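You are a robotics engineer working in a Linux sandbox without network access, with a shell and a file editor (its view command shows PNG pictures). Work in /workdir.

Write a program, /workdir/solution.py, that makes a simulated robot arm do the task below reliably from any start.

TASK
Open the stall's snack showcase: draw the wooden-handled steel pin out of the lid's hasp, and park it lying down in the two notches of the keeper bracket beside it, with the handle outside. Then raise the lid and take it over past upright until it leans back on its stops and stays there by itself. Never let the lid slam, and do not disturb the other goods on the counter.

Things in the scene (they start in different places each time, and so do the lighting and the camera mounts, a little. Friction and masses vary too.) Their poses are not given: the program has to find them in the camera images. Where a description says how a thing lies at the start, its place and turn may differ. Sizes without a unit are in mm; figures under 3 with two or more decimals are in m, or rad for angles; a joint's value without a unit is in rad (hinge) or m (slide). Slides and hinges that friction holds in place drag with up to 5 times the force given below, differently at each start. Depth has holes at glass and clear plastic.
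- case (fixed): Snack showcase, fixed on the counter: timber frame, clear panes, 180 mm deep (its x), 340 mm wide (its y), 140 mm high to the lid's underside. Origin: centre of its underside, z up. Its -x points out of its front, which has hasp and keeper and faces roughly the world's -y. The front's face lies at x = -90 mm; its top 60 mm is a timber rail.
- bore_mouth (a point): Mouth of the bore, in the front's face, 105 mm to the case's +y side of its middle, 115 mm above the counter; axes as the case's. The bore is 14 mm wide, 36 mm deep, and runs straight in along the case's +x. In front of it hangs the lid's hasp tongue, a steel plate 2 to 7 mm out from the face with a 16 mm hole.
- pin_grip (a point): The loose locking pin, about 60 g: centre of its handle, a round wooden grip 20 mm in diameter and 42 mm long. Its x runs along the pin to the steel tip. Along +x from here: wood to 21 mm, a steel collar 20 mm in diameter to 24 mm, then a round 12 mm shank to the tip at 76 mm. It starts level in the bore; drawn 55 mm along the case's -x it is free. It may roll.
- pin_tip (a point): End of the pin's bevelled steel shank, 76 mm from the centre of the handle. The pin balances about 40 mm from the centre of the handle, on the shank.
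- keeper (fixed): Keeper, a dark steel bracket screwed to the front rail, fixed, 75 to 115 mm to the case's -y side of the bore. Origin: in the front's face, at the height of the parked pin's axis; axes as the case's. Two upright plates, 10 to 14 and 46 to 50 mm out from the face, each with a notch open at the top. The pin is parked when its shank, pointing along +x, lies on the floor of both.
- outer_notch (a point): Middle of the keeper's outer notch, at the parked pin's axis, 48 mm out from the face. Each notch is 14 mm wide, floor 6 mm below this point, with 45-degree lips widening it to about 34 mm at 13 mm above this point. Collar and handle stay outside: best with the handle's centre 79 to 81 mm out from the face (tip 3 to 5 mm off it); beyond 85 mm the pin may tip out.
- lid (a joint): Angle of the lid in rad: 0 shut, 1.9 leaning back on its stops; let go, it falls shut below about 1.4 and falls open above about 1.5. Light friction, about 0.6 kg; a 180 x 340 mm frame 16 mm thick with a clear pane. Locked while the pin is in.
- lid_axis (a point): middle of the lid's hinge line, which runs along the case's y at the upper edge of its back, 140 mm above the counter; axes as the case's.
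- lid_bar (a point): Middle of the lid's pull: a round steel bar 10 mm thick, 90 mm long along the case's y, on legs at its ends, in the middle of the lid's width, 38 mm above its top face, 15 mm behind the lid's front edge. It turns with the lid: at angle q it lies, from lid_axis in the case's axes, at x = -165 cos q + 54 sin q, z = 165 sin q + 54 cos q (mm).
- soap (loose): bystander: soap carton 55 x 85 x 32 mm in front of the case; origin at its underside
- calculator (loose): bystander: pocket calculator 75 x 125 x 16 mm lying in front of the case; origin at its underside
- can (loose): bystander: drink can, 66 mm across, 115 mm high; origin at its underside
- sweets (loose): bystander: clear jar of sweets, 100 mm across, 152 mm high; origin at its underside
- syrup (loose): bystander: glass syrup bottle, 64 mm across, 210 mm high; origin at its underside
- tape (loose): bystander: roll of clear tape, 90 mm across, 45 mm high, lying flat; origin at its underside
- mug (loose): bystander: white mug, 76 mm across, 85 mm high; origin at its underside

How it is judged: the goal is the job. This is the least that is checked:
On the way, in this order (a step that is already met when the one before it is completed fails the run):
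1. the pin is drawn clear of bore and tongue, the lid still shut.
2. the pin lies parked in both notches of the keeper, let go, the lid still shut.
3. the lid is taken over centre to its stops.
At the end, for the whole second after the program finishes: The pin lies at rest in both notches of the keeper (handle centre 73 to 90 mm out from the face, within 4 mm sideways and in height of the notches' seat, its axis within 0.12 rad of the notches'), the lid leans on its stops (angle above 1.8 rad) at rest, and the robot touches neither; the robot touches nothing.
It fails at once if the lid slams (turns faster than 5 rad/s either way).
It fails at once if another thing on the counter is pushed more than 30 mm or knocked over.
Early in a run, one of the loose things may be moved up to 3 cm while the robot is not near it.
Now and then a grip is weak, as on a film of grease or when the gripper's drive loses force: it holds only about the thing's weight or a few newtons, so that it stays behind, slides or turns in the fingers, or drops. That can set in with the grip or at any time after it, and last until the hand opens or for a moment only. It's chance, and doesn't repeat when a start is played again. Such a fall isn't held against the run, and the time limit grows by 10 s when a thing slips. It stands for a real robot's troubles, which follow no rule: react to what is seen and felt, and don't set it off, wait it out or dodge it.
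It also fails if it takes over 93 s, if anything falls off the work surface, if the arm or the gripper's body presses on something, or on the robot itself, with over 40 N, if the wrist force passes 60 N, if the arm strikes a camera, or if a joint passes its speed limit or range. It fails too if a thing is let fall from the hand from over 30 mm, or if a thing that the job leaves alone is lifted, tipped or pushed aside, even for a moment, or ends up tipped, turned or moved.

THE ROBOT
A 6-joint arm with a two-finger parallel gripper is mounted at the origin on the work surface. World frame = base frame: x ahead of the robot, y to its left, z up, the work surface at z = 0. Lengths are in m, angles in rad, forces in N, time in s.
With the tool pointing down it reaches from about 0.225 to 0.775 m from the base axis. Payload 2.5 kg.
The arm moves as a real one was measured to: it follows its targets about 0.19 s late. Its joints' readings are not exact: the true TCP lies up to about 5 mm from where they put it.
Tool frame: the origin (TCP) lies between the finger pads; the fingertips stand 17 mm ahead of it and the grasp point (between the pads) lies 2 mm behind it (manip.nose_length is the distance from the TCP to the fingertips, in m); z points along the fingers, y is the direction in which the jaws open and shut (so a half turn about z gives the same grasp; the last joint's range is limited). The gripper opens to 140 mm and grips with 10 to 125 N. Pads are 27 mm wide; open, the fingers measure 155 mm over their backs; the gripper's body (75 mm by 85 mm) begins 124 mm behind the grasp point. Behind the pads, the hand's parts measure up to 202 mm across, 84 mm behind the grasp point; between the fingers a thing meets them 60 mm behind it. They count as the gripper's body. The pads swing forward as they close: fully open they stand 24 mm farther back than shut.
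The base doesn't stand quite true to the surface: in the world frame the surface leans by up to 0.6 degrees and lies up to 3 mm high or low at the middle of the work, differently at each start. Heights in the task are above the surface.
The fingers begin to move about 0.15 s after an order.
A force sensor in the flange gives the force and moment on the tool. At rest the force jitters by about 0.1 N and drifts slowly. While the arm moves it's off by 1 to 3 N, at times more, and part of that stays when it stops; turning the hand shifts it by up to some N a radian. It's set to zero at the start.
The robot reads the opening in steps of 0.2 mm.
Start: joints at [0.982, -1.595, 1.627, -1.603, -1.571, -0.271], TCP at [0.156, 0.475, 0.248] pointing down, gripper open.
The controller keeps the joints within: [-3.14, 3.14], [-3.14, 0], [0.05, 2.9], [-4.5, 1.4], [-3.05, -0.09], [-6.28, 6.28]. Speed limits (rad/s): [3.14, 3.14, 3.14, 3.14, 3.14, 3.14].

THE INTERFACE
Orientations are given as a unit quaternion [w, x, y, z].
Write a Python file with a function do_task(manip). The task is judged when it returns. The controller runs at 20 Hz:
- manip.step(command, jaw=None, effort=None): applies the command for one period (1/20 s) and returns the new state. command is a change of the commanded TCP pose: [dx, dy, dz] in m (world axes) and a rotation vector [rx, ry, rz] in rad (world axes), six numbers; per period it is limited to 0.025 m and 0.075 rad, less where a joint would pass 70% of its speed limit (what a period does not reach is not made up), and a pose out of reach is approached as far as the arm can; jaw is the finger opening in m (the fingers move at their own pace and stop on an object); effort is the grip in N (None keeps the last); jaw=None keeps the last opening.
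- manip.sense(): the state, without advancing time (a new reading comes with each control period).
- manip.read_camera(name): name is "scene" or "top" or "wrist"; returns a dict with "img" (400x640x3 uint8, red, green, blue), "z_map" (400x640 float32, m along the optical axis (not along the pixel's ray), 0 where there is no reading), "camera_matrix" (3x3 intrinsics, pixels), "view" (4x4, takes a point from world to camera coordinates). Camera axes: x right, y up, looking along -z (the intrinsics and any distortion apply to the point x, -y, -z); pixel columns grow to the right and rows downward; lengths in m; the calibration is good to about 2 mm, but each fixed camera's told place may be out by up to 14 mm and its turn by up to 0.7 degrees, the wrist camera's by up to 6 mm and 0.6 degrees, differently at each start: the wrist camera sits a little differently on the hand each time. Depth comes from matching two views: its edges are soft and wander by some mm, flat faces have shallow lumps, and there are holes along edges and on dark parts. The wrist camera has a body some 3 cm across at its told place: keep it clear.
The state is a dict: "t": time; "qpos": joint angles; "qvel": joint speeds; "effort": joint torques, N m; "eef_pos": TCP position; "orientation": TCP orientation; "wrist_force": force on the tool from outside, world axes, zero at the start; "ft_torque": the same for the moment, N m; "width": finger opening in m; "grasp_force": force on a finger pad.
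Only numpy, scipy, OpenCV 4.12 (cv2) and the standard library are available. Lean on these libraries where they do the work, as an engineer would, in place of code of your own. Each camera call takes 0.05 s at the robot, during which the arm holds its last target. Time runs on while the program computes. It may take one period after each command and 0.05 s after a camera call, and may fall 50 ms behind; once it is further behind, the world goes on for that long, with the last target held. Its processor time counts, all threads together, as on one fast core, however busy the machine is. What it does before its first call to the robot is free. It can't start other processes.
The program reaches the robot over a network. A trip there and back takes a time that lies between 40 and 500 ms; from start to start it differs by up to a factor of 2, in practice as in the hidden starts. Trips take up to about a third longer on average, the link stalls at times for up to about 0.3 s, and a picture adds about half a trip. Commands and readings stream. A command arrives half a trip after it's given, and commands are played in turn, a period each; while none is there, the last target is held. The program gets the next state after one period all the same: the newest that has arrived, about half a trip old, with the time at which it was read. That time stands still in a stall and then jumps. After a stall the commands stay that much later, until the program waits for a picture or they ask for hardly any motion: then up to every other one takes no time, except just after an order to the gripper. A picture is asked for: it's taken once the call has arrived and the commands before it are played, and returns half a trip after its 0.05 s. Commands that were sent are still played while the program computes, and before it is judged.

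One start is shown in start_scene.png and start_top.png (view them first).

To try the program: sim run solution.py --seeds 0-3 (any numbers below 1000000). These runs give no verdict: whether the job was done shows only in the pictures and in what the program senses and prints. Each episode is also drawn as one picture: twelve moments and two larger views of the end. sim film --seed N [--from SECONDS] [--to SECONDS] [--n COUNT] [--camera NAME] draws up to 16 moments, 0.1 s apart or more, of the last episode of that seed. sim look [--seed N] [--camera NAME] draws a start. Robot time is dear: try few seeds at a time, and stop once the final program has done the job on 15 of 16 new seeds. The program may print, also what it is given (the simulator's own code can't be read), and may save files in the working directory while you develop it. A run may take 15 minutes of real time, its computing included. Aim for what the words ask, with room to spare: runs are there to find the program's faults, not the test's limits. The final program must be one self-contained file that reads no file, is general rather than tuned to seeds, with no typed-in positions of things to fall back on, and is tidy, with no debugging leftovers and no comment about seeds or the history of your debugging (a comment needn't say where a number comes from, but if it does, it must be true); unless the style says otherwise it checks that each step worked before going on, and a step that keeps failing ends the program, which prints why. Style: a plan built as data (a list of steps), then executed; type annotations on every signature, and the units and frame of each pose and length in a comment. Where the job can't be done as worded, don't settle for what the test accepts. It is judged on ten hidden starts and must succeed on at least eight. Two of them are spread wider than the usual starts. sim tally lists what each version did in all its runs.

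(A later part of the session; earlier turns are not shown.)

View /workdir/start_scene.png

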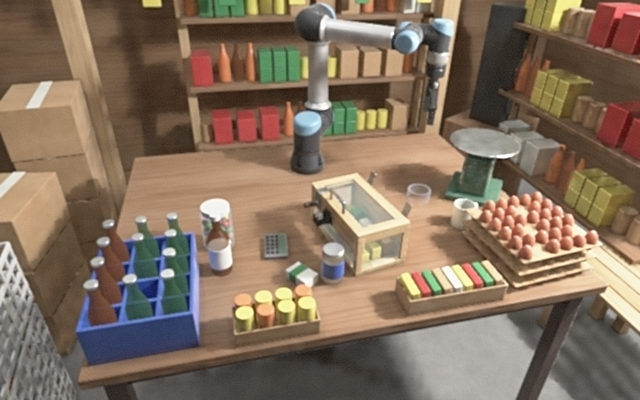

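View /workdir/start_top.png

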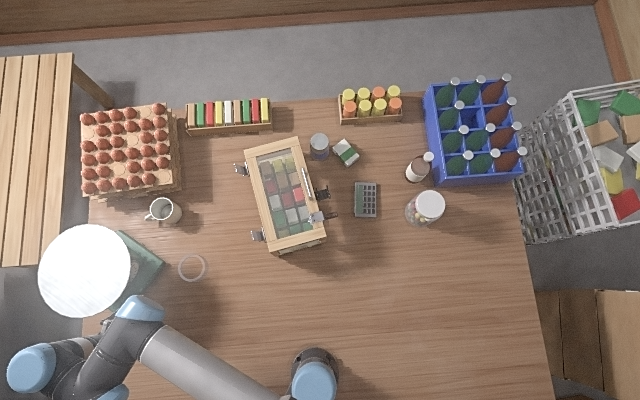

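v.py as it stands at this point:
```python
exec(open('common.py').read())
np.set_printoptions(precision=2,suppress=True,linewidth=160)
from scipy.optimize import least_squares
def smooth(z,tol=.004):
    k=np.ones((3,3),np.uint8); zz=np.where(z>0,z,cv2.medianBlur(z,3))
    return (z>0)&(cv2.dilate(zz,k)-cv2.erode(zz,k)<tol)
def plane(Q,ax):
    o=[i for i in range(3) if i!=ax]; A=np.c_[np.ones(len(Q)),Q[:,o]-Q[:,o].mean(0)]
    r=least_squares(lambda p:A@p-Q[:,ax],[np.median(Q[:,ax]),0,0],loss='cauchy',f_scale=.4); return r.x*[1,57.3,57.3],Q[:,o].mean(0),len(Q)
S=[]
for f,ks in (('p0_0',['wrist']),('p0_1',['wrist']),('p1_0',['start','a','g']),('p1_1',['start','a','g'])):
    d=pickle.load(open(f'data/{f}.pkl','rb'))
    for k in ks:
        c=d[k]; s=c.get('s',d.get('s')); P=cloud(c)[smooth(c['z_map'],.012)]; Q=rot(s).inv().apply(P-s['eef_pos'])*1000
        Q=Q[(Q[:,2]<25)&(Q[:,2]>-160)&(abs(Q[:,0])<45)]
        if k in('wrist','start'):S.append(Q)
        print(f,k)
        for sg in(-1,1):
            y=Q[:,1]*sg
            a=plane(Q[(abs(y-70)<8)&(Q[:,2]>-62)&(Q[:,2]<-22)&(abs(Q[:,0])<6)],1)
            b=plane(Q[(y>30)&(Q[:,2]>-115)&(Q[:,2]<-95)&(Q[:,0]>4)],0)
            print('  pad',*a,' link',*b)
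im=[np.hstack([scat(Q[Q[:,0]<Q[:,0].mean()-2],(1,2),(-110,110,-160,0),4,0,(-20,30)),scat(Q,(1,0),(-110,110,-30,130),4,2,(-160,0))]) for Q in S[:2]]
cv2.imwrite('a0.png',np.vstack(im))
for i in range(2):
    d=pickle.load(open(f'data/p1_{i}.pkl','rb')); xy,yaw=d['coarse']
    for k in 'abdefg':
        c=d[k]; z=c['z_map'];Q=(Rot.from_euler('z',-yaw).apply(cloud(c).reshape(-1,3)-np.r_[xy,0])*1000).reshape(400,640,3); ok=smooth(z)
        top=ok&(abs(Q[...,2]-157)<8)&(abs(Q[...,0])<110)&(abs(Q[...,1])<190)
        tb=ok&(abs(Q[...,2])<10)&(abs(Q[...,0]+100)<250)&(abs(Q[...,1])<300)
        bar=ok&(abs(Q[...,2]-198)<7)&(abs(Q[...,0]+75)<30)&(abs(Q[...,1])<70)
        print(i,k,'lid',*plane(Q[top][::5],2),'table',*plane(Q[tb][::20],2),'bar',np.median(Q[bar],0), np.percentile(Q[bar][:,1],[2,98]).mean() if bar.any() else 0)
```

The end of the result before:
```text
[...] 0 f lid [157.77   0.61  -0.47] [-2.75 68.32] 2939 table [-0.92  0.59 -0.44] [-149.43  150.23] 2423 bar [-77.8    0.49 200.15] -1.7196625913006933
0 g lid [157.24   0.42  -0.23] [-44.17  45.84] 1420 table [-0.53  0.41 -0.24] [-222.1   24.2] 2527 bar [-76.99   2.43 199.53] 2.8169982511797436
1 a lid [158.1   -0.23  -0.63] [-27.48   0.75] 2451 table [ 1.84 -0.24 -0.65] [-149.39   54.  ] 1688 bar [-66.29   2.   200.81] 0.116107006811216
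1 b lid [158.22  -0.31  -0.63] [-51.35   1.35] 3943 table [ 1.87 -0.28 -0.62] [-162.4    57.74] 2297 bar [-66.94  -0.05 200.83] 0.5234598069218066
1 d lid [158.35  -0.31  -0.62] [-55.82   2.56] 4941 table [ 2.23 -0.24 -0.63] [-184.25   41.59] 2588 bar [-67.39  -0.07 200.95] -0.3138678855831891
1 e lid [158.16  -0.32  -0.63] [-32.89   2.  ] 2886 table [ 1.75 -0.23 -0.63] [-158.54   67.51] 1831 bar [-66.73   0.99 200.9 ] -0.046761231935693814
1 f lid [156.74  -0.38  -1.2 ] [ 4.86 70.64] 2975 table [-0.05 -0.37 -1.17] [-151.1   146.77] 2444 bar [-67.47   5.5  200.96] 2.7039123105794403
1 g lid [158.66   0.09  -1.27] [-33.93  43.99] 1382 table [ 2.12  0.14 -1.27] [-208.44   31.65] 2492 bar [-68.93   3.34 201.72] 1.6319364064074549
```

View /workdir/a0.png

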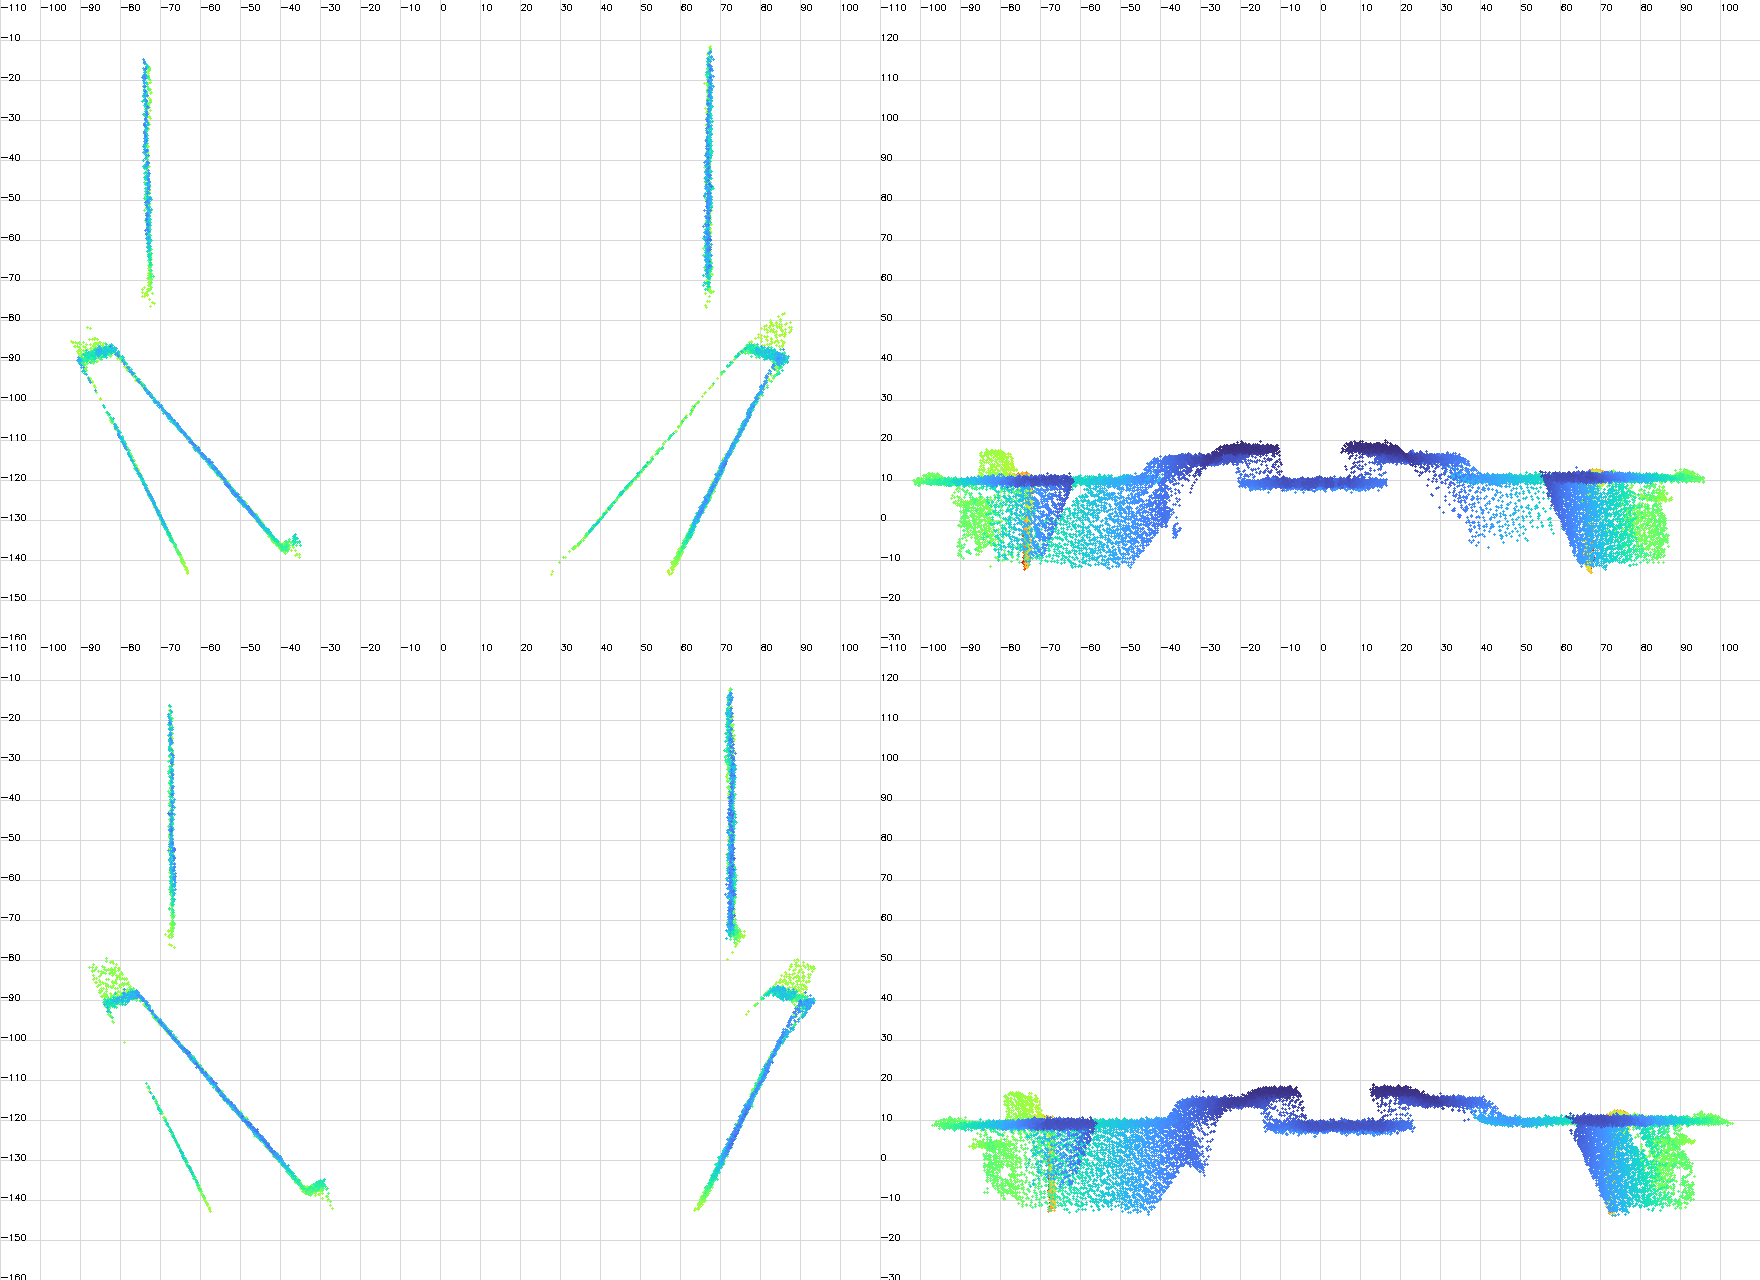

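```bash
cd /workdir; cat > v.py <<'E'
exec(open('common.py').read())
np.set_printoptions(precision=2,suppress=True,linewidth=160)
from scipy.optimize import least_squares
from scipy import ndimage as ni
def smooth(z,tol=.004):
    k=np.ones((3,3),np.uint8); zz=np.where(z>0,z,cv2.medianBlur(z,3))
    return (z>0)&(cv2.dilate(zz,k)-cv2.erode(zz,k)<tol)
for f,ks in (('p0_0',['wrist']),('p0_1',['wrist']),('p1_0',['start','a','g']),('p1_1',['start','a','g'])):
    d=pickle.load(open(f'data/{f}.pkl','rb'))
    for k in ks:
        c=d[k]; s=c.get('s',d.get('s')); P=cloud(c)[smooth(c['z_map'],.012)]; Q=rot(s).inv().apply(P-s['eef_pos'])*1000
        Q=Q[(Q[:,2]<25)&(Q[:,2]>-160)&(abs(Q[:,0])<45)]
        pad=Q[(Q[:,2]>-62)&(Q[:,2]<-22)&(abs(Q[:,0])<6)]; dy=(np.median(pad[pad[:,1]>0,1])+np.median(pad[pad[:,1]<0,1]))/2
        Q[:,1]-=dy; dx=np.median(Q[(abs(Q[:,1])>50)&(abs(Q[:,2]+105)<10)&(Q[:,0]>4),0])-11; Q[:,0]-=dx
        m=(abs(Q[:,0])<7)&(abs(Q[:,2]+115)<13); o=[]
        for sg,y0,sl in((-1,56,.87),(1,75,.47)):
            q=Q[m&(abs(sg*Q[:,1]-y0-sl*(Q[:,2]+115))<6)]
            r=least_squares(lambda p:p[0]+p[1]*(q[:,2]+115)-sg*q[:,1],[y0,sl],loss='cauchy',f_scale=.3); o+=[*r.x,len(q)]
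        q=Q[(abs(Q[:,0])<6)&(abs(abs(Q[:,1])-83)<2)&(abs(Q[:,2]+87)<6)]
        print(f,k,'dx %.2f dy %.2f'%(dx,dy),np.array(o),np.median(q[:,2]))
for i in range(2):
    d=pickle.load(open(f'data/p1_{i}.pkl','rb')); xy,yaw=d['coarse']
    for k in 'abde':
        c=d[k]; z=c['z_map'];Q=(Rot.from_euler('z',-yaw).apply(cloud(c).reshape(-1,3)-np.r_[xy,0])*1000).reshape(400,640,3)
        lab,n=ni.label(ni.binary_opening(z==0,iterations=2)); hole=lab==lab[40,370]
        rim=ni.binary_dilation(hole)&(z>0); q=Q[rim]
        def res(p):
            r=(q[:,:2]-p[:2])@np.array([[np.cos(p[2]),-np.sin(p[2])],[np.sin(p[2]),np.cos(p[2])]])
            return np.maximum(abs(r[:,0])-58,abs(r[:,1])-p[3])
        r=least_squares(res,[0,0,0,138],loss='soft_l1');r=least_squares(res,r.x,loss='cauchy',f_scale=.5); p=r.x
        R=Q.copy();R[...,:2]=(Q[...,:2]-p[:2])@np.array([[np.cos(p[2]),-np.sin(p[2])],[np.sin(p[2]),np.cos(p[2])]])
        ok=smooth(z)
        # RGB front edge: intersect rays with lid plane
        top=ok&(abs(R[...,2]-157.8)<4)&(abs(R[...,0])<100)&(abs(R[...,1])<180)
        A=np.c_[R[top][:,:2],np.ones(top.sum())]; pl=np.linalg.lstsq(A,R[top][:,2],rcond=None)[0]
        g=c['img'].astype(float).sum(2); T=np.linalg.inv(c['view']);K=c['camera_matrix']
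        def samp(x,y):
            w=np.c_[np.c_[x,y]@np.array([[np.cos(p[2]),-np.sin(p[2])],[np.sin(p[2]),np.cos(p[2])]]).T+p[:2],pl[0]*x+pl[1]*y+pl[2]]/1000
            w=Rot.from_euler('z',yaw).apply(w)+np.r_[xy,0]; cc=(w-T[:3,3])@T[:3,:3]
            return ni.map_coordinates(g,[K[1,2]+K[1,1]*cc[:,1]/cc[:,2],K[0,2]-K[0,0]*cc[:,0]/cc[:,2]],order=1)
        xs=np.arange(-96,-84,.1); ed=[]
        for ys in(np.arange(-160,-60.),np.r_[45:85.,125:160.]):
            pr=np.array([samp(np.full(len(ys),x),ys).mean() for x in xs]); ed.append(xs[np.argmax(ni.gaussian_filter1d(pr,4,order=1))])
        bar=R[ok&(abs(R[...,2]-200)<5)&(abs(R[...,0]+75)<10)&(abs(R[...,1])<60)]
        fl=R[ok&(abs(R[...,2]-92)<5)&(abs(R[...,0]+120)<12)&(abs(R[...,1]-10)<50)]
        h=ok&(abs(R[...,2]-120)<8)&(abs(R[...,0]+125)<15)&(abs(R[...,1]-105)<15)
        hh=R[h]; rr=least_squares(lambda p:np.hypot(hh[:,1]-p[0],hh[:,2]-p[1])-10,[105,113],loss='cauchy',f_scale=.5).x
        lz=lambda y:pl[0]*-120+pl[1]*y+pl[2]
        print(i,k,p*[1,1,57.3,1],'rms %.2f'%np.median(abs(r.fun)),'edge',np.array(ed),'bar',np.median(bar[:,0]).round(1),'floor',np.percentile(fl[:,1],[2,98]),(np.median(fl[:,2])-lz(10)).round(1),'pin',rr-[0,lz(105)],np.median(c['img'][h],0),np.median(c['img'][ok&(abs(R[...,2])<5)],0))
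E
python3 v.py
```

```text
p0_0 wrist dx -0.91 dy -3.00 [ 55.38   0.86 720.    74.56   0.49 925.  ] -88.17320528752184
p0_1 wrist dx -1.76 dy 2.82 [ 55.95   0.86 939.    74.9    0.49 952.  ] -88.8977368439148
p1_0 start dx -3.36 dy 1.95 [ 53.83   0.84 921.    73.52   0.49 972.  ] -86.04199035287658
p1_0 a dx -3.29 dy 1.92 [ 53.89   0.85 919.    73.55   0.5  954.  ] -85.91560956976033
p1_0 g dx -3.36 dy 2.01 [  53.9     0.85  906.     73.58    0.49 1000.  ] -85.95100852599784
p1_1 start dx 1.50 dy 1.31 [  56.7     0.86  871.     75.42    0.5  1017.  ] -89.31470583005542
p1_1 a dx 1.58 dy 1.35 [ 56.75   0.85 902.    75.27   0.49 908.  ] -89.41744411508401
p1_1 g dx 1.52 dy 1.39 [  56.84    0.87  879.     75.22    0.5  1013.  ] -89.40829509982169
0 a [ -8.89  -2.44   0.24 138.19] rms 0.25 edge [-89.5 -89.8] bar -74.8 floor [ 6.39 29.18] -67.0 pin [104.53 -43.21] [68. 49. 42.] [152. 118.  94.]
0 b [ -9.05  -1.86   0.29 138.11] rms 0.23 edge [-89.3 -89.2] bar -75.0 floor [ 5.44 31.33] -67.3 pin [104.73 -43.51] [67. 49. 41.] [157. 122.  97.]
0 d [ -9.27  -1.58   0.28 138.03] rms 0.25 edge [-89.3 -89.3] bar -75.1 floor [ 6.19 31.94] -67.2 pin [104.84 -43.65] [61. 44. 37.] [154. 119.  95.]
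0 e [ -8.8   -2.25   0.35 138.12] rms 0.27 edge [-89.8 -89.3] bar -74.6 floor [ 5.42 30.58] -67.1 pin [105.27 -43.35] [68. 50. 42.] [154. 119.  95.]
1 a [  7.25   1.27   1.61 137.91] rms 0.28 edge [-88.8 -89.6] bar -73.9 floor [-5.23 17.6 ] -66.4 pin [104.26 -42.94] [57. 40. 34.] [138. 108.  87.]
1 b [  7.65   1.18   1.65 137.9 ] rms 0.24 edge [-89.  -89.5] bar -74.7 floor [-6.23 19.99] -67.0 pin [104.19 -43.48] [61. 43. 36.] [150. 118.  94.]
1 d [  7.49   0.94   1.65 137.9 ] rms 0.23 edge [-89.  -89.5] bar -75.0 floor [-6.68 19.58] -67.1 pin [104.47 -43.62] [54. 38. 32.] [152. 119.  95.]
1 e [  7.35   1.15   1.66 137.78] rms 0.27 edge [-88.9 -89.4] bar -74.2 floor [-4.71 18.91] -66.7 pin [104.23 -43.23] [60. 43. 37.] [142. 111.  88.]
```

```bash
cd /workdir; cat > solution.py <<'E'
"""Open the snack showcase: draw the pin, park it in the keeper, lean the lid on its stops.

Units: lengths in m, angles in rad, forces in N, times in s.
Frames:
  world  the robot's base frame.
  case   centre of the case's underside, z up, -x out of its front.
  tool   at the TCP, z along the fingers, y along the jaws' travel, +x towards the camera.
  pin    centre of the handle, +x to the tip.
A Pose takes points from its own frame to the frame named in the comment beside it.
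"""
from dataclasses import dataclass
from typing import Any, Callable, NamedTuple

import cv2
import numpy as np
from scipy import ndimage
from scipy.optimize import least_squares
from scipy.spatial.transform import RigidTransform as Pose
from scipy.spatial.transform import Rotation

Array = np.ndarray
X, Y, Z = np.eye(3)

# The case (m, case frame).
CASE_HALF = np.array([0.090, 0.170])      # half depth, half width
PANE_HALF = np.array([0.0583, 0.1383])    # opening in the lid's frame, as the wrist camera sees it
FACE_X = -0.090
LID_TOP = 0.156
BORE = np.array([FACE_X, 0.105, 0.115])
TONGUE_X = FACE_X - 0.007                 # outer side of the hasp tongue
HINGE = np.array([0.090, 0.0, 0.140])
BAR_FROM_HINGE = np.array([-0.165, 0.0, 0.054])   # with the lid shut
SEAT_OVER_KEEPER_FLOOR = 0.025            # parked axis above the plate that joins the notches
PARKED_X = FACE_X - 0.081                 # centre of the parked handle
LID_STOP = 1.9                            # rad

# The pin (m, pin frame).
HANDLE_END, COLLAR_END, TIP = -0.021, 0.024, 0.076
HANDLE_RADIUS, SHANK_RADIUS = 0.010, 0.006
BAR_THICKNESS = 0.010

# The robot.
PERIOD = 0.05                             # s
DOWN = Rotation.from_euler("x", np.pi)    # tool pointing down, its x along the outer frame's x
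TRAVEL_Z = 0.26                           # TCP height that clears all goods (m, case frame)
FAST, MEDIUM, SLOW = 0.35, 0.10, 0.03     # mean TCP speeds (m/s)
TURN_RATE = 0.9                           # mean turning speed (rad/s)
FORCE_LIMIT = 25.0                        # change of wrist force that stops a move (N)
PIN_JAW, BAR_JAW = 0.042, 0.032           # openings to pass over handle and bar (m)
PIN_EFFORT, BAR_EFFORT = 60.0, 20.0       # N


class StepFailed(Exception):
    """A step did not do what it should; the message says why."""


def require(condition: bool, reason: str) -> None:
    if not condition:
        raise StepFailed(reason)


def pose(position: Any, rotation: Rotation = Rotation.identity()) -> Pose:
    """Pose from a position (m) and a rotation, both in the outer frame."""
    return Pose.from_components(np.asarray(position, float), rotation)


def about(axis: Array, angle: float) -> Rotation:
    return Rotation.from_rotvec(axis * angle)


def unit(vectors: Array) -> Array:
    return vectors / np.linalg.norm(vectors, axis=-1, keepdims=True)


def within(points: Array, low: Any, high: Any) -> Array:
    """Mask of the points inside a box (all in m, in one frame)."""
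    return np.all((points > low) & (points < high), axis=-1)


def direction(yaw: Any, droop: Any) -> Array:
    """Unit vectors turned by yaw from +x and sloping down by droop (rad)."""
    yaw, droop = np.broadcast_arrays(yaw, droop)
    return np.stack([np.cos(yaw) * np.cos(droop), np.sin(yaw) * np.cos(droop), -np.sin(droop)], -1)


def grid(*axes: Any) -> Array:
    """All combinations of the given values, one to a row."""
    return np.stack(np.meshgrid(*axes, indexing="ij"), -1).reshape(-1, len(axes))


def ease(duration: float) -> Array:
    """Progress from 0 to 1 in each period of a move that starts and ends at rest."""
    count = max(4, int(np.ceil(duration / PERIOD)))
    return (1 - np.cos(np.linspace(0, np.pi, count + 1)[1:])) / 2


# ---------------------------------------------------------------- cameras

class Picture:
    """A colour and depth picture, with the pose of the camera (world) that took it."""

    def __init__(self, frame: dict[str, Array], camera: Pose) -> None:
        self.rgb, self.depth, self.matrix = frame["img"], frame["z_map"], frame["camera_matrix"]
        self.camera = camera
        # Single missing readings are filled in; larger holes stay.
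        self.depth = np.where(self.depth > 0, self.depth, cv2.medianBlur(self.depth, 3))
        self.jump = cv2.morphologyEx(self.depth, cv2.MORPH_GRADIENT, np.ones((3, 3), np.uint8))

    def cloud(self, frame: Pose) -> Array:
        """Each pixel's point (m) in `frame` (world); NaN where there is no reading."""
        rows, cols = np.indices(self.depth.shape)
        (fx, _, cx), (_, fy, cy), _ = self.matrix
        depth = np.where(self.depth > 0, self.depth, np.nan)
        local = np.stack([(cols - cx) / fx * depth, (cy - rows) / fy * depth, -depth], -1)
        matrix = (frame.inv() * self.camera).as_matrix()
        return local @ matrix[:3, :3].T + matrix[:3, 3]

    def points(self, frame: Pose, max_jump: float = 0.005) -> Array:
        """Points (m) in `frame` (world), without those on depth edges of over max_jump (m)."""
        return self.cloud(frame)[(self.depth > 0) & (self.jump < max_jump)]

    def hidden_by(self, local: Array) -> Array:
        """How far (m) the seen surface lies in front of points (m, camera frame); NaN if unseen."""
        (fx, _, cx), (_, fy, cy), _ = self.matrix
        depth = -local[..., 2]
        cols = np.rint(cx + fx * local[..., 0] / depth).astype(int)
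        rows = np.rint(cy - fy * local[..., 1] / depth).astype(int)
        padded = np.pad(self.depth, 1)
        seen = padded[np.clip(rows + 1, 0, len(padded) - 1), np.clip(cols + 1, 0, padded.shape[1] - 1)]
        return np.where(seen > 0, depth - seen, np.nan)


def told_camera(frame: dict[str, Array]) -> Pose:
    """The pose (world) that a camera reports for itself."""
    return Pose.from_matrix(np.linalg.inv(frame["view"]))


def mount_correction(points: Array) -> Pose:
    """Correction (tool frame) that puts points seen on the fully open fingers where they belong.

    It fits the flat faces of the pads and links; their places were measured in wrist pictures.
    """
    # Each face: unit normal, a point on it, half size of the box round that point (m, tool frame).
    faces = [(Y, (0, side * 0.0702, -0.042), (0.006, 0.008, 0.020)) for side in (-1, 1)]
    faces += [(X, (0.011, side * 0.072, -0.106), (0.007, 0.026, 0.010)) for side in (-1, 1)]
    faces += [(unit(np.array([0, 1, 0.86])), (0, -0.0555, -0.115), (0.005, 0.008, 0.008)),
              (unit(np.array([0, 1, -0.49])), (0, 0.0746, -0.115), (0.005, 0.008, 0.008))]
    points = points[within(points, (-0.03, -0.11, -0.14), (0.03, 0.11, 0.0))]

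    def correction(p: Array) -> Pose:
        return pose(p[:3], about(Z, p[3]))

    def errors(p: Array) -> Array:
        return np.concatenate([(correction(p).apply(patch) - centre) @ normal
                               for patch, (normal, centre, _) in zip(patches, faces)])

    params = np.zeros(4)
    for scale in (0.002, 0.001, 0.0004):
        moved = correction(params).apply(points)
        patches = [points[np.all(abs(moved - centre) < half, axis=1)] for _, centre, half in faces]
        require(min(map(len, patches)) > 20, "the fingers are not in the wrist picture")
        fit = least_squares(errors, params, loss="cauchy", f_scale=scale)
        params = fit.x
    require(np.median(abs(fit.fun)) < 0.001, "the fingers in the wrist picture do not fit")
    return correction(params)


def rough_case_pose(picture: Picture) -> tuple[Pose, float]:
    """Case pose (world) from the lid's frame in the top picture, and the match (1 is perfect)."""
    cell, corner, size, reach = 0.005, np.array([0.0, -0.6]), 240, 44   # m, m (world), cells, cells
    points = picture.points(Pose.identity(), np.inf)
    cells = ((points[abs(points[:, 2] - LID_TOP) < 0.028, :2] - corner) // cell).astype(int)
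    occupied = np.zeros((size, size), np.float32)
    occupied[tuple(cells[within(cells, -1, size)].T)] = 1
    offsets = grid(*[np.arange(-reach, reach + 1) * cell] * 2, [0.0])
    matches = []
    for yaw in np.pi / 2 + np.arange(-1.0, 1.0, 0.04):
        outside = (abs(about(Z, -yaw).apply(offsets)[:, :2]) - CASE_HALF).max(1)
        ring, around = abs(outside + 0.015) < 0.015, abs(outside + 0.015) < 0.030
        template = np.where(ring, 1.0, -0.7 * around) / ring.sum()
        template = template.reshape(2 * reach + 1, -1).astype(np.float32)
        _, score, _, (col, row) = cv2.minMaxLoc(cv2.matchTemplate(occupied, template, cv2.TM_CCORR))
        matches.append((score, yaw, *(corner + (np.array([row, col]) + reach + 0.5) * cell)))
    score, yaw, x, y = max(matches)
    return pose((x, y, 0), about(Z, yaw)), score


def fine_case_pose(picture: Picture, guess: Pose) -> Pose:
    """Case pose (world) from the shut lid's top face and the rim of its pane, seen from the wrist."""
    points = picture.points(guess)
    top = points[within(points, (-0.11, -0.19, LID_TOP - 0.014), (0.11, 0.19, LID_TOP + 0.014))][::8]
    require(len(top) > 500, "the lid is not in the wrist picture")
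    basis = np.c_[top[:, :2], np.ones(len(top))]
    slope_x, slope_y, height = least_squares(lambda p: basis @ p - top[:, 2], [0, 0, np.median(top[:, 2])],
                                             loss="cauchy", f_scale=0.0005).x
    levelled = guess * pose((0, 0, height), Rotation.from_rotvec((slope_y, -slope_x, 0))) * pose(-LID_TOP * Z)

    holes, _ = ndimage.label(cv2.morphologyEx(np.uint8(picture.depth == 0), cv2.MORPH_OPEN, np.ones((7, 7))))
    rims = cv2.dilate(np.uint8(holes > 0), cv2.getStructuringElement(cv2.MORPH_CROSS, (3, 3))) > 0
    rim = picture.cloud(levelled)[rims]
    rim = rim[within(rim, (-0.09, -0.17, LID_TOP - 0.014), (0.09, 0.17, LID_TOP + 0.002))]
    require(len(rim) > 250, "the lid's pane is not in the wrist picture")

    def shift(p: Array) -> Pose:
        return pose((p[0], p[1], 0), about(Z, p[2]))

    def errors(p: Array) -> Array:
        return (abs(shift(p).inv().apply(rim)[:, :2]) - PANE_HALF).max(1)

    start = least_squares(errors, np.zeros(3), loss="soft_l1", f_scale=0.001).x
    fit = least_squares(errors, start, loss="cauchy", f_scale=0.0005)
    require(np.median(abs(fit.fun)) < 0.001, "the pane in the wrist picture does not fit the lid")
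    return levelled * shift(fit.x)


def keeper_seat(picture: Picture, case: Pose) -> Array:
    """Centre of the parked handle (m, case frame), from the plate that joins the keeper's notches."""
    points = picture.points(case, 0.006)
    plate = points[within(points, (FACE_X - 0.042, BORE[1] - 0.140, 0.06), (FACE_X - 0.018, BORE[1] - 0.050, 0.12))]
    require(len(plate) > 100, "the keeper is not in the wrist picture")
    height = np.median(plate[:, 2])
    left, right = np.percentile(plate[abs(plate[:, 2] - height) < 0.002, 1], [2, 98])
    require(0.020 < right - left < 0.036, "the keeper in the wrist picture has the wrong width")
    return np.array([PARKED_X, (left + right) / 2, height + SEAT_OVER_KEEPER_FLOOR])


def lid_angle(picture: Picture, case: Pose, tool: Pose) -> float:
    """The lid's angle (rad), from where its bar is seen ahead of the fingers; both poses in world."""
    points = picture.points(case)
    points = points[(tool.inv() * case).apply(points)[:, 2] > 0.025] - HINGE
    radius = np.hypot(points[:, 0], points[:, 2])
    bar_radius = np.linalg.norm(BAR_FROM_HINGE)
    points = points[(abs(points[:, 1]) < 0.035) & (abs(radius - bar_radius) < 0.012) & (points[:, 2] > 0.03)]
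    require(len(points) > 30, "the lid's bar is not in the wrist picture")
    angles = np.arctan2(points[:, 2], -points[:, 0]) - np.arctan2(BAR_FROM_HINGE[2], -BAR_FROM_HINGE[0])
    # The lid's own edge lies on the same circle as the bar, but always at a smaller angle.
    bar = points[angles > np.percentile(angles, 95) - 0.1]
    toward_camera = unit(((case.inv() * picture.camera).translation - HINGE - np.median(bar, 0)) * (X + Z))
    centre = np.median(bar, 0) - 0.85 * BAR_THICKNESS / 2 * toward_camera
    return float(np.arctan2(centre[2], -centre[0]) - np.arctan2(BAR_FROM_HINGE[2], -BAR_FROM_HINGE[0]))


# ---------------------------------------------------------------- the pin in a picture

class Pin(NamedTuple):
    """Centre of the handle (m) and unit vector to the tip, in the frame named where it is used."""
    centre: Array
    axis: Array

    @property
    def tip(self) -> Array:
        return self.centre + TIP * self.axis

    @property
    def droop(self) -> float:
        return float(-np.arcsin(self.axis[2]))

    def moved(self, by: Pose) -> "Pin":
        return Pin(by.apply(self.centre), by.rotation.apply(self.axis))


def pin_radius(along: Array) -> Array:
    return np.where(along < COLLAR_END, HANDLE_RADIUS, SHANK_RADIUS)


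def best_pin(picture: Picture, frame: Pose, centres: Array, axes: Array) -> tuple[Pin, float]:
    """The candidate (in `frame`, world) that best explains the depth picture, and its score.

    The score, at most 1, counts a surface seen along the pin's back with free room beside
    it and past its ends, less the stretches where the camera sees through it.
    """
    to_camera = picture.camera.inv() * frame
    centre, axis = to_camera.apply(centres)[:, None], to_camera.rotation.apply(axes)[:, None]
    side = unit(np.cross(axis, centre))
    back = np.cross(axis, side)
    along = np.r_[-0.018:0.022:0.0075, 0.028:0.074:0.0075][:, None]
    spine, radius = centre + along * axis, pin_radius(along)
    error = picture.hidden_by(spine + radius * back)
    match = np.nan_to_num(np.exp(-(error / 0.004) ** 2))
    free = sum(picture.hidden_by(spine + sign * (radius + 0.004) * side) < -0.001 for sign in (-1, 1))
    ends = picture.hidden_by(centre + np.array([[HANDLE_END - 0.004], [TIP + 0.004]]) * axis) < -0.001
    scores = ((match * (1 + free) / 3 - (error < -0.008)).sum(1) + ends.sum(1)) / (len(along) + 2)
    best = np.argmax(scores)
    return Pin(centres[best], axes[best]), float(scores[best])


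def refine_pin(points: Array, guess: Pin, by_tip: bool) -> Pin:
    """Fit the pin's two cylinders to points (m, the guess's frame), then slide it to one of its ends."""
    def cylindrical(pin: Pin, cloud: Array) -> tuple[Array, Array]:
        along = (cloud - pin.centre) @ pin.axis
        return along, np.linalg.norm(np.cross(cloud - pin.centre, pin.axis), axis=1) - pin_radius(along)

    def nudged(p: Array) -> Pin:
        return Pin(guess.centre + p[:2] @ across, unit(guess.axis + p[2:] @ across))

    points = points[np.linalg.norm(points - guess.centre, axis=1) < 0.1]
    across = np.linalg.svd(guess.axis[None])[2][1:]
    params = np.zeros(4)
    for band in (0.004, 0.002):
        along, error = cylindrical(nudged(params), points)
        near = points[(abs(error) < band) & (along > HANDLE_END + 0.003) & (along < TIP - 0.006)
                      & (abs(along - COLLAR_END) > 0.006)]
        require(len(near) > 25, "too little of the pin is in the wrist picture")
        params = least_squares(lambda p: np.r_[cylindrical(nudged(p), near)[1], 0.005 * p[2:]], params,
                               loss="soft_l1", f_scale=0.0005).x
    pin = nudged(params)
    along, error = cylindrical(pin, points)
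    along = np.sort(along[(abs(error) < 0.002) & (along > HANDLE_END - 0.010) & (along < TIP + 0.008)])
    unseen = 0.001   # the last of each end is lost in the depth edge (m)
    slide = along[-3] + unseen - TIP if by_tip else along[2] - unseen - HANDLE_END
    return Pin(pin.centre + slide * pin.axis, pin.axis)


# ---------------------------------------------------------------- the robot

class Robot:
    """Smooth, force-guarded TCP moves and calibrated wrist pictures. Poses are in world."""

    def __init__(self, manip: Any) -> None:
        self.manip = manip
        self.state: dict[str, Any] = manip.sense()
        self.target = self.measured        # the commanded TCP pose
        self.told_mount = self.mount = Pose.identity()   # wrist camera (tool frame): told, corrected

    @property
    def measured(self) -> Pose:
        return pose(self.state["eef_pos"], Rotation.from_quat(self.state["orientation"], scalar_first=True))

    @property
    def force(self) -> Array:
        return np.array(self.state["wrist_force"])

    def holds(self, thickness: float) -> bool:
        """Whether the fingers are shut on something of about this thickness (m)."""
        return abs(self.state["width"] - thickness) < 0.004

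    def command(self, goal: Pose, jaw: float | None = None, effort: float | None = None) -> None:
        """Send one period's command."""
        turn = (goal.rotation * self.target.rotation.inv()).as_rotvec()
        self.state = self.manip.step(np.r_[goal.translation - self.target.translation, turn], jaw=jaw, effort=effort)
        self.target = goal

    def wait(self, duration: float) -> None:
        for _ in range(round(duration / PERIOD)):
            self.command(self.target)

    def settle(self) -> None:
        """Wait until the arm has come to rest at its target."""
        for _ in range(round(2.5 / PERIOD)):
            self.command(self.target)
            error = self.target.inv() * self.measured
            if (np.linalg.norm(error.translation) < 0.001 and error.rotation.magnitude() < 0.004
                    and abs(self.state["qvel"]).max() < 0.01):
                return
        self.target = self.measured
        require(np.linalg.norm(error.translation) < 0.004, "the arm did not reach its target")

    def move(self, goal: Pose, speed: float, jaw: float | None = None) -> None:
        """Move in a straight line; on an unexpected force go back to where it set in, and fail."""
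        start, force = self.target, self.force
        shift = goal.translation - start.translation
        turn = (goal.rotation * start.rotation.inv()).as_rotvec()
        if abs(self.state["qpos"][5] + turn @ start.rotation.apply(Z)) > 5.9:   # last joint's range
            turn -= 2 * np.pi * unit(turn)
        free = self.measured
        for share in ease(max(np.linalg.norm(shift) / speed, np.linalg.norm(turn) / TURN_RATE, 0.3)):
            self.command(pose(start.translation + share * shift, Rotation.from_rotvec(share * turn) * start.rotation), jaw)
            load = np.linalg.norm(self.force - force)
            if load < FORCE_LIMIT / 3:
                free = self.measured
            elif load > FORCE_LIMIT:
                self.retreat(free)
                raise StepFailed(f"the hand met a force of {load:.0f} N")

    def retreat(self, goal: Pose) -> None:
        """Bring the target back to a nearby pose as fast as the controller allows."""
        way = self.target.inv() * goal
        count = int(max(np.linalg.norm(way.translation) / 0.015, way.rotation.magnitude() / 0.05)) + 1
        for _ in range(count):
            self.command(self.target * pose(way.translation / count, way.rotation ** (1 / count)))

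    def set_jaw(self, opening: float, effort: float | None = None) -> None:
        """Order an opening (m) and wait until the fingers have reached it or stopped on something."""
        self.command(self.target, opening, effort)
        widths = [self.state["width"]]
        for _ in range(round(3.0 / PERIOD)):
            self.command(self.target)
            widths.append(self.state["width"])
            stopped = len(widths) > 4 and np.ptp(widths[-4:]) < 0.0003 and widths[0] - widths[-1] > 0.002
            if abs(widths[-1] - opening) < 0.002 or (stopped and self.state["grasp_force"] > 1):
                return

    def look(self) -> tuple[Picture, Pose]:
        """A wrist picture taken at rest, and the tool's pose at that moment."""
        self.settle()
        frame = self.manip.read_camera("wrist")
        tool = told_camera(frame) * self.told_mount.inv()
        return Picture(frame, tool * self.mount), tool


# ---------------------------------------------------------------- the job

class Job:
    """The steps of the task and what they have found out. Poses are in the case frame unless noted."""

    def __init__(self, manip: Any) -> None:
        self.robot = Robot(manip)
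        self.case = Pose.identity()        # world
        self.seat = np.zeros(3)            # centre of the parked handle (m)
        self.pin = Pin(np.zeros(3), X)     # where the pin was last seen
        self.held = Pin(np.zeros(3), X)    # the pin in the hand (tool frame)
        self.lid = 0.0                     # the lid's angle (rad)

    @property
    def tool(self) -> Pose:
        """The commanded TCP pose."""
        return self.case.inv() * self.robot.target

    def go(self, goal: Pose, speed: float, jaw: float | None = None) -> None:
        self.robot.move(self.case * goal, speed, jaw)

    def shift(self, by: Array, speed: float) -> None:
        self.go(pose(by) * self.tool, speed)

    # -- finding the case

    def find_case(self) -> None:
        frame = self.robot.manip.read_camera("top")
        self.case, match = rough_case_pose(Picture(frame, told_camera(frame)))
        require(match > 0.35, "the case is not in the top picture")

    def calibrate_wrist_camera(self) -> None:
        robot = self.robot
        frame = robot.manip.read_camera("wrist")
        robot.told_mount = robot.measured.inv() * told_camera(frame)
        fingers = Picture(frame, robot.told_mount).points(Pose.identity(), 0.012)
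        robot.mount = mount_correction(fingers) * robot.told_mount

    def survey(self) -> None:
        """Look down on the front of the case, between bore and keeper."""
        above = pose((FACE_X - 0.085, 0.055, TRAVEL_Z + 0.02), DOWN)
        self.go(above, FAST, PIN_JAW)
        self.shift(-0.09 * Z, MEDIUM * 1.5)
        picture, _ = self.robot.look()
        self.case = fine_case_pose(picture, self.case)
        self.seat = keeper_seat(picture, self.case)

    # -- the pin

    def find_pin(self) -> None:
        picture, _ = self.robot.look()
        rows = grid(np.arange(0.028, 0.085, 0.002), [-0.002, 0, 0.002], [-0.15, -0.07, 0])
        axes = direction(0, rows[:, 2])
        pin, score = best_pin(picture, self.case, BORE - 0.001 * Z + rows[:, 1:2] * Y - rows[:, :1] * axes, axes)
        print("bore", pin, score)
        require(score > 0.3, "the pin is not in the bore")
        points = picture.points(self.case, 0.007)
        self.pin = refine_pin(points[points[:, 0] < TONGUE_X - 0.002], pin, by_tip=False)
        print(self.pin)

    def grip_pin(self) -> None:
        grasp = pose(self.pin.centre + 0.002 * X, DOWN)
        self.go(pose(0.05 * Z) * grasp, MEDIUM * 1.5, PIN_JAW)
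        self.go(grasp, MEDIUM)
        self.robot.settle()
        self.robot.set_jaw(0.0, PIN_EFFORT)
        require(self.robot.holds(2 * HANDLE_RADIUS), "the fingers did not shut on the handle")
        self.held = self.pin.moved(self.tool.inv())

    def see_held_pin(self) -> None:
        """Measure how the pin lies between the fingers."""
        picture, tool = self.robot.look()
        require(self.robot.holds(2 * HANDLE_RADIUS), "the pin is no longer in the hand")
        rows = grid(np.arange(-0.015, 0.031, 0.003), np.arange(-0.009, 0.019, 0.003), np.arange(-0.3, 2.2, 0.05))
        guess, score = best_pin(picture, tool, np.insert(rows[:, :2], 1, 0, axis=1), direction(0, -rows[:, 2]))
        points = picture.points(tool, 0.007)
        points = points[(abs(points[:, 1]) < 0.008) & ((self.case.inv() * tool).apply(points)[:, 0] < FACE_X - 0.003)]
        self.held = refine_pin(points, guess, by_tip=True)
        self.pin = self.held.moved(self.case.inv() * tool)
        print("held", guess, score, self.held, self.pin)

    def draw_pin(self) -> None:
        self.shift(0.0007 * Z, SLOW)
        self.shift((TONGUE_X - 0.015 - self.pin.tip[0]) * X, 1.5 * SLOW)
        self.see_held_pin()
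        require(self.pin.tip[0] < TONGUE_X - 0.004, "the pin stayed behind in the hasp")

    def place(self, centre: Array) -> Pose:
        """The TCP pose that holds the pin level along +x, its handle at `centre` (m)."""
        rotation = DOWN * about(Y, np.arctan2(self.held.axis[2], self.held.axis[0]))
        return pose(centre - rotation.apply(self.held.centre * (X + Z)), rotation)

    def carry_pin(self) -> None:
        hover = self.seat + (-0.004, 0, 0.028)
        self.go(self.place(np.r_[self.pin.centre[:2], hover[2]]), MEDIUM)
        self.go(self.place(hover), MEDIUM)
        self.see_held_pin()

    def park_pin(self) -> None:
        self.go(self.place(self.seat + 0.016 * Z), SLOW)
        self.go(self.place(self.seat), 0.5 * SLOW)
        self.see_held_pin()
        self.robot.set_jaw(PIN_JAW)
        self.shift(0.06 * Z, MEDIUM)

    def check_parked(self) -> None:
        picture, _ = self.robot.look()
        rows = grid(np.arange(-0.02, 0.011, 0.002), [-0.002, 0, 0.002], [-0.002, 0, 0.002])
        guess, score = best_pin(picture, self.case, self.seat + rows, np.tile(X, (len(rows), 1)))
        require(score > 0.4, "the pin is not in the keeper")
        points = picture.points(self.case, 0.007)
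        self.pin = refine_pin(points[points[:, 0] < FACE_X - 0.003], guess, by_tip=False)
        print("parked", score, self.pin, self.seat)

    # -- the lid

    @staticmethod
    def at_bar(angle: float) -> Pose:
        """The TCP pose that holds the bar at a lid angle (rad).

        The hand leans so that the jaws lie across the bar's path: the lid rests on a finger.
        """
        lean = np.interp(angle, [0, LID_STOP], [-0.75, 0.35])
        rotation = about(Y, lean) * about(Z, -np.pi / 2) * DOWN
        return pose(HINGE + about(Y, angle).apply(BAR_FROM_HINGE), rotation) * pose(0.004 * Z)

    def grip_bar(self) -> None:
        self.go(pose(np.r_[self.tool.translation[:2], 0.23], self.tool.rotation), MEDIUM * 1.5)
        self.go(self.at_bar(0) * pose(-0.06 * Z), MEDIUM, BAR_JAW)
        picture, tool = self.robot.look()
        self.lid = lid_angle(picture, self.case, tool)
        print("lid", self.lid)
        self.go(self.at_bar(self.lid + 0.005), MEDIUM * 0.7)
        self.robot.settle()
        self.robot.set_jaw(0.0, BAR_EFFORT)
        require(self.robot.holds(BAR_THICKNESS), "the fingers did not shut on the bar")

    def raise_lid(self) -> None:
        start, end = self.lid + 0.005, LID_STOP - 0.04
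        for share in ease((end - start) / 0.35):
            self.lid = start + share * (end - start)
            self.robot.command(self.case * self.at_bar(self.lid))
        self.robot.settle()

    def release_lid(self) -> None:
        start = self.lid
        for share in ease(1.0):
            self.robot.command(self.case * self.at_bar(start + share * (LID_STOP - start)),
                               BAR_THICKNESS + share * (BAR_JAW - BAR_THICKNESS))
        self.robot.set_jaw(BAR_JAW)
        self.go(self.tool * pose(-0.07 * Z), MEDIUM)
        picture, tool = self.robot.look()
        self.lid = lid_angle(picture, self.case, tool)
        print("lid", self.lid)


def do_task(manip: Any) -> None:
    job = Job(manip)
    for f in (job.find_case, job.calibrate_wrist_camera, job.survey, job.find_pin, job.grip_pin, job.draw_pin,
              job.carry_pin, job.park_pin, job.check_parked, job.grip_bar, job.raise_lid, job.release_lid):
        try:
            f()
        except StepFailed as e:
            print(f.__name__, e)
            return
        print(f.__name__, job.robot.state["t"])
E
cat > harness.py <<'E'
# development wrapper: records everything the program senses
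import numpy as np, pickle, os, traceback, types, sys
np.set_printoptions(precision=4,suppress=True,linewidth=200)
def load():
    m=types.ModuleType('sol'); sys.modules['sol']=m
    exec(compile(open('/workdir/solution.py').read(),'solution.py','exec'),m.__dict__); return m
class Rec:
    def __init__(s,m): s.m=m; s.log=[]; s.pics=[]; s.nose_length=m.nose_length; s.hook=None
    def sense(s): return s.m.sense()
    def step(s,c,jaw=None,effort=None):
        if s.hook: c,jaw,effort=s.hook(c,jaw,effort)
        st=s.m.step(c,jaw=jaw,effort=effort); s.log.append((np.array(c),jaw,st)); return st
    def read_camera(s,n):
        c=s.m.read_camera(n); s.pics.append((n,c,s.m.sense())); return c
def run(manip,setup=None):
    sol=load(); r=Rec(manip); jobs=[]
    init=sol.Job.__init__
    def ini(self,m): init(self,m); jobs.append(self)
    sol.Job.__init__=ini
    i=0
    while os.path.exists(f'/workdir/data/r_{i}.pkl'): i+=1
    open(f'/workdir/data/r_{i}.pkl','wb').close()
    if setup: setup(sol,r,i)
    try: sol.do_task(r)
    except Exception: print(traceback.format_exc())
    j=jobs[0]; fix=j.robot.mount*j.robot.told_mount.inv()
    print('rec',i,'fix',fix.translation*1000,fix.rotation.as_rotvec(degrees=True),'case',j.case.translation,j.case.rotation.as_euler('xyz'),'seat',j.seat)
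    pickle.dump(dict(log=r.log,pics=r.pics,case=j.case.as_matrix(),seat=j.seat,mount=j.robot.mount.as_matrix(),told=j.robot.told_mount.as_matrix()),open(f'/workdir/data/r_{i}.pkl','wb'))
E
cat > dev.py <<'E'
exec(open('/workdir/harness.py').read())
def do_task(manip): run(manip)
E
cat > off.py <<'E'
from solution import *
import pickle,time
np.set_printoptions(precision=4,suppress=True,linewidth=200)
for i in range(2):
    d=pickle.load(open(f'data/p1_{i}.pkl','rb'))
    t=time.time();case,sc=rough_case_pose(Picture(d['top'],told_camera(d['top'])));print(case.translation,sc,time.time()-t)
    s=d['start']['s'];tool=pose(s['eef_pos'],Rotation.from_quat(s['orientation'],scalar_first=True))
    told=tool.inv()*told_camera(d['start']);t=time.time()
    fix=mount_correction(Picture(d['start'],told).points(Pose.identity(),.012));print(fix.translation,fix.rotation.as_rotvec(),time.time()-t)
    for k in 'abcde':
        tool=told_camera(d[k])*told.inv();pic=Picture(d[k],tool*fix*told);t=time.time()
        c=fine_case_pose(pic,case);print(k,c.translation,c.rotation.as_euler('xyz'),keeper_seat(pic,c),lid_angle(pic,c,tool) if k in 'ae' else 0,time.time()-t)
        rows = grid(np.arange(0.028, 0.085, 0.002), [-0.002, 0, 0.002], [-0.15, -0.07, 0])
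        axes = direction(0, rows[:, 2])
        pin, score = best_pin(pic, c, BORE - 0.001 * Z + rows[:, 1:2] * Y - rows[:, :1] * axes, axes)
        p=pic.points(c,.007);print('   ',score,pin,refine_pin(p[p[:,0]<TONGUE_X-.002],pin,False))
E
python3 off.py
```

```text
[0.6225 0.0075 0.    ] 0.7153357267379761 0.20881366729736328
[ 0.0033 -0.0019 -0.002 ] [ 0.      0.     -0.0014] 0.2927262783050537
a [0.6234 0.0025 0.0038] [-0.0115 -0.0063  1.3281] [-0.171   0.0187  0.1146] 0.0036789714421482933 0.19679737091064453
    0.4383471381156991 Pin(centre=array([-0.124,  0.105,  0.114]), axis=array([ 1.,  0., -0.])) Pin(centre=array([-0.1215,  0.1054,  0.1134]), axis=array([ 0.9998,  0.0209, -0.008 ]))
b [0.6227 0.0026 0.0041] [-0.0109 -0.0045  1.3282] [-0.171   0.0193  0.1145] 0 0.147446870803833
    0.4264418584266715 Pin(centre=array([-0.124,  0.103,  0.114]), axis=array([ 1.,  0., -0.])) Pin(centre=array([-0.1222,  0.1053,  0.1133]), axis=array([ 0.9999, -0.0155, -0.0056]))
c [0.623  0.0033 0.0045] [-0.0103 -0.0037  1.3269] [-0.171   0.0186  0.1146] 0 0.1075434684753418
    0.3865455120889213 Pin(centre=array([-0.128,  0.105,  0.114]), axis=array([ 1.,  0., -0.])) Pin(centre=array([-0.1239,  0.1049,  0.1132]), axis=array([ 0.9999, -0.0101,  0.0034]))
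d [0.6224 0.0022 0.0037] [-0.0115 -0.0033  1.328 ] [-0.171   0.0198  0.1145] 0 0.09971928596496582
    0.44095252982355987 Pin(centre=array([-0.124,  0.105,  0.114]), axis=array([ 1.,  0., -0.])) Pin(centre=array([-0.1219,  0.1055,  0.1133]), axis=array([0.9997, 0.0216, 0.0122]))
e [0.6232 0.0026 0.0039] [-0.0111 -0.0053  1.329 ] [-0.171   0.0189  0.1146] 0.0032656776467821502 0.12161946296691895
    0.4318574534604647 Pin(centre=array([-0.124,  0.107,  0.114]), axis=array([ 1.,  0., -0.])) Pin(centre=array([-0.1208,  0.1059,  0.1134]), axis=array([0.9999, 0.0149, 0.0069]))
[ 0.5375 -0.0725  0.    ] 0.748250424861908 0.072296142578125
[-0.0016 -0.0014  0.0015] [0.     0.     0.0026] 0.24606800079345703
a [ 0.537  -0.0676  0.0004] [-0.0107  0.0054  1.5985] [-0.171   0.0074  0.115 ] 0.0023424140411217875 0.17795872688293457
    0.4415260193146355 Pin(centre=array([-0.122,  0.103,  0.114]), axis=array([ 1.,  0., -0.])) Pin(centre=array([-0.1197,  0.1053,  0.1135]), axis=array([ 0.9997,  0.0206, -0.0152]))
b [ 0.5372 -0.0673  0.0004] [-0.0105  0.0065  1.5977] [-0.171   0.0078  0.1147] 0 0.10182547569274902
    0.443341378061724 Pin(centre=array([-0.124,  0.105,  0.114]), axis=array([ 1.,  0., -0.])) Pin(centre=array([-0.1205,  0.1049,  0.1134]), axis=array([ 0.9999, -0.0118,  0.0081]))
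c [ 0.5376 -0.0668  0.0005] [-0.0106  0.0065  1.598 ] [-0.171   0.0077  0.1147] 0 0.1025228500366211
    0.39622118491272673 Pin(centre=array([-0.126,  0.103,  0.114]), axis=array([ 1.,  0., -0.])) Pin(centre=array([-0.1198,  0.1051,  0.1134]), axis=array([ 0.9998, -0.0157,  0.0129]))
d [ 0.5373 -0.0672  0.0005] [-0.0104  0.0057  1.5979] [-0.171   0.0074  0.1147] 0 0.09465432167053223
    0.459930596088968 Pin(centre=array([-0.122,  0.107,  0.114]), axis=array([ 1.,  0., -0.])) Pin(centre=array([-0.1212,  0.1051,  0.1134]), axis=array([0.9999, 0.0121, 0.0031]))
e [ 0.5372 -0.0676  0.0004] [-0.0105  0.0065  1.5981] [-0.171   0.008   0.1148] 0.0019497085879644493 0.12773966789245605
    0.45346496852908563 Pin(centre=array([-0.122,  0.107,  0.114]), axis=array([ 1.,  0., -0.])) Pin(centre=array([-0.1203,  0.1052,  0.1134]), axis=array([ 0.9999, -0.0148,  0.0087]))
```

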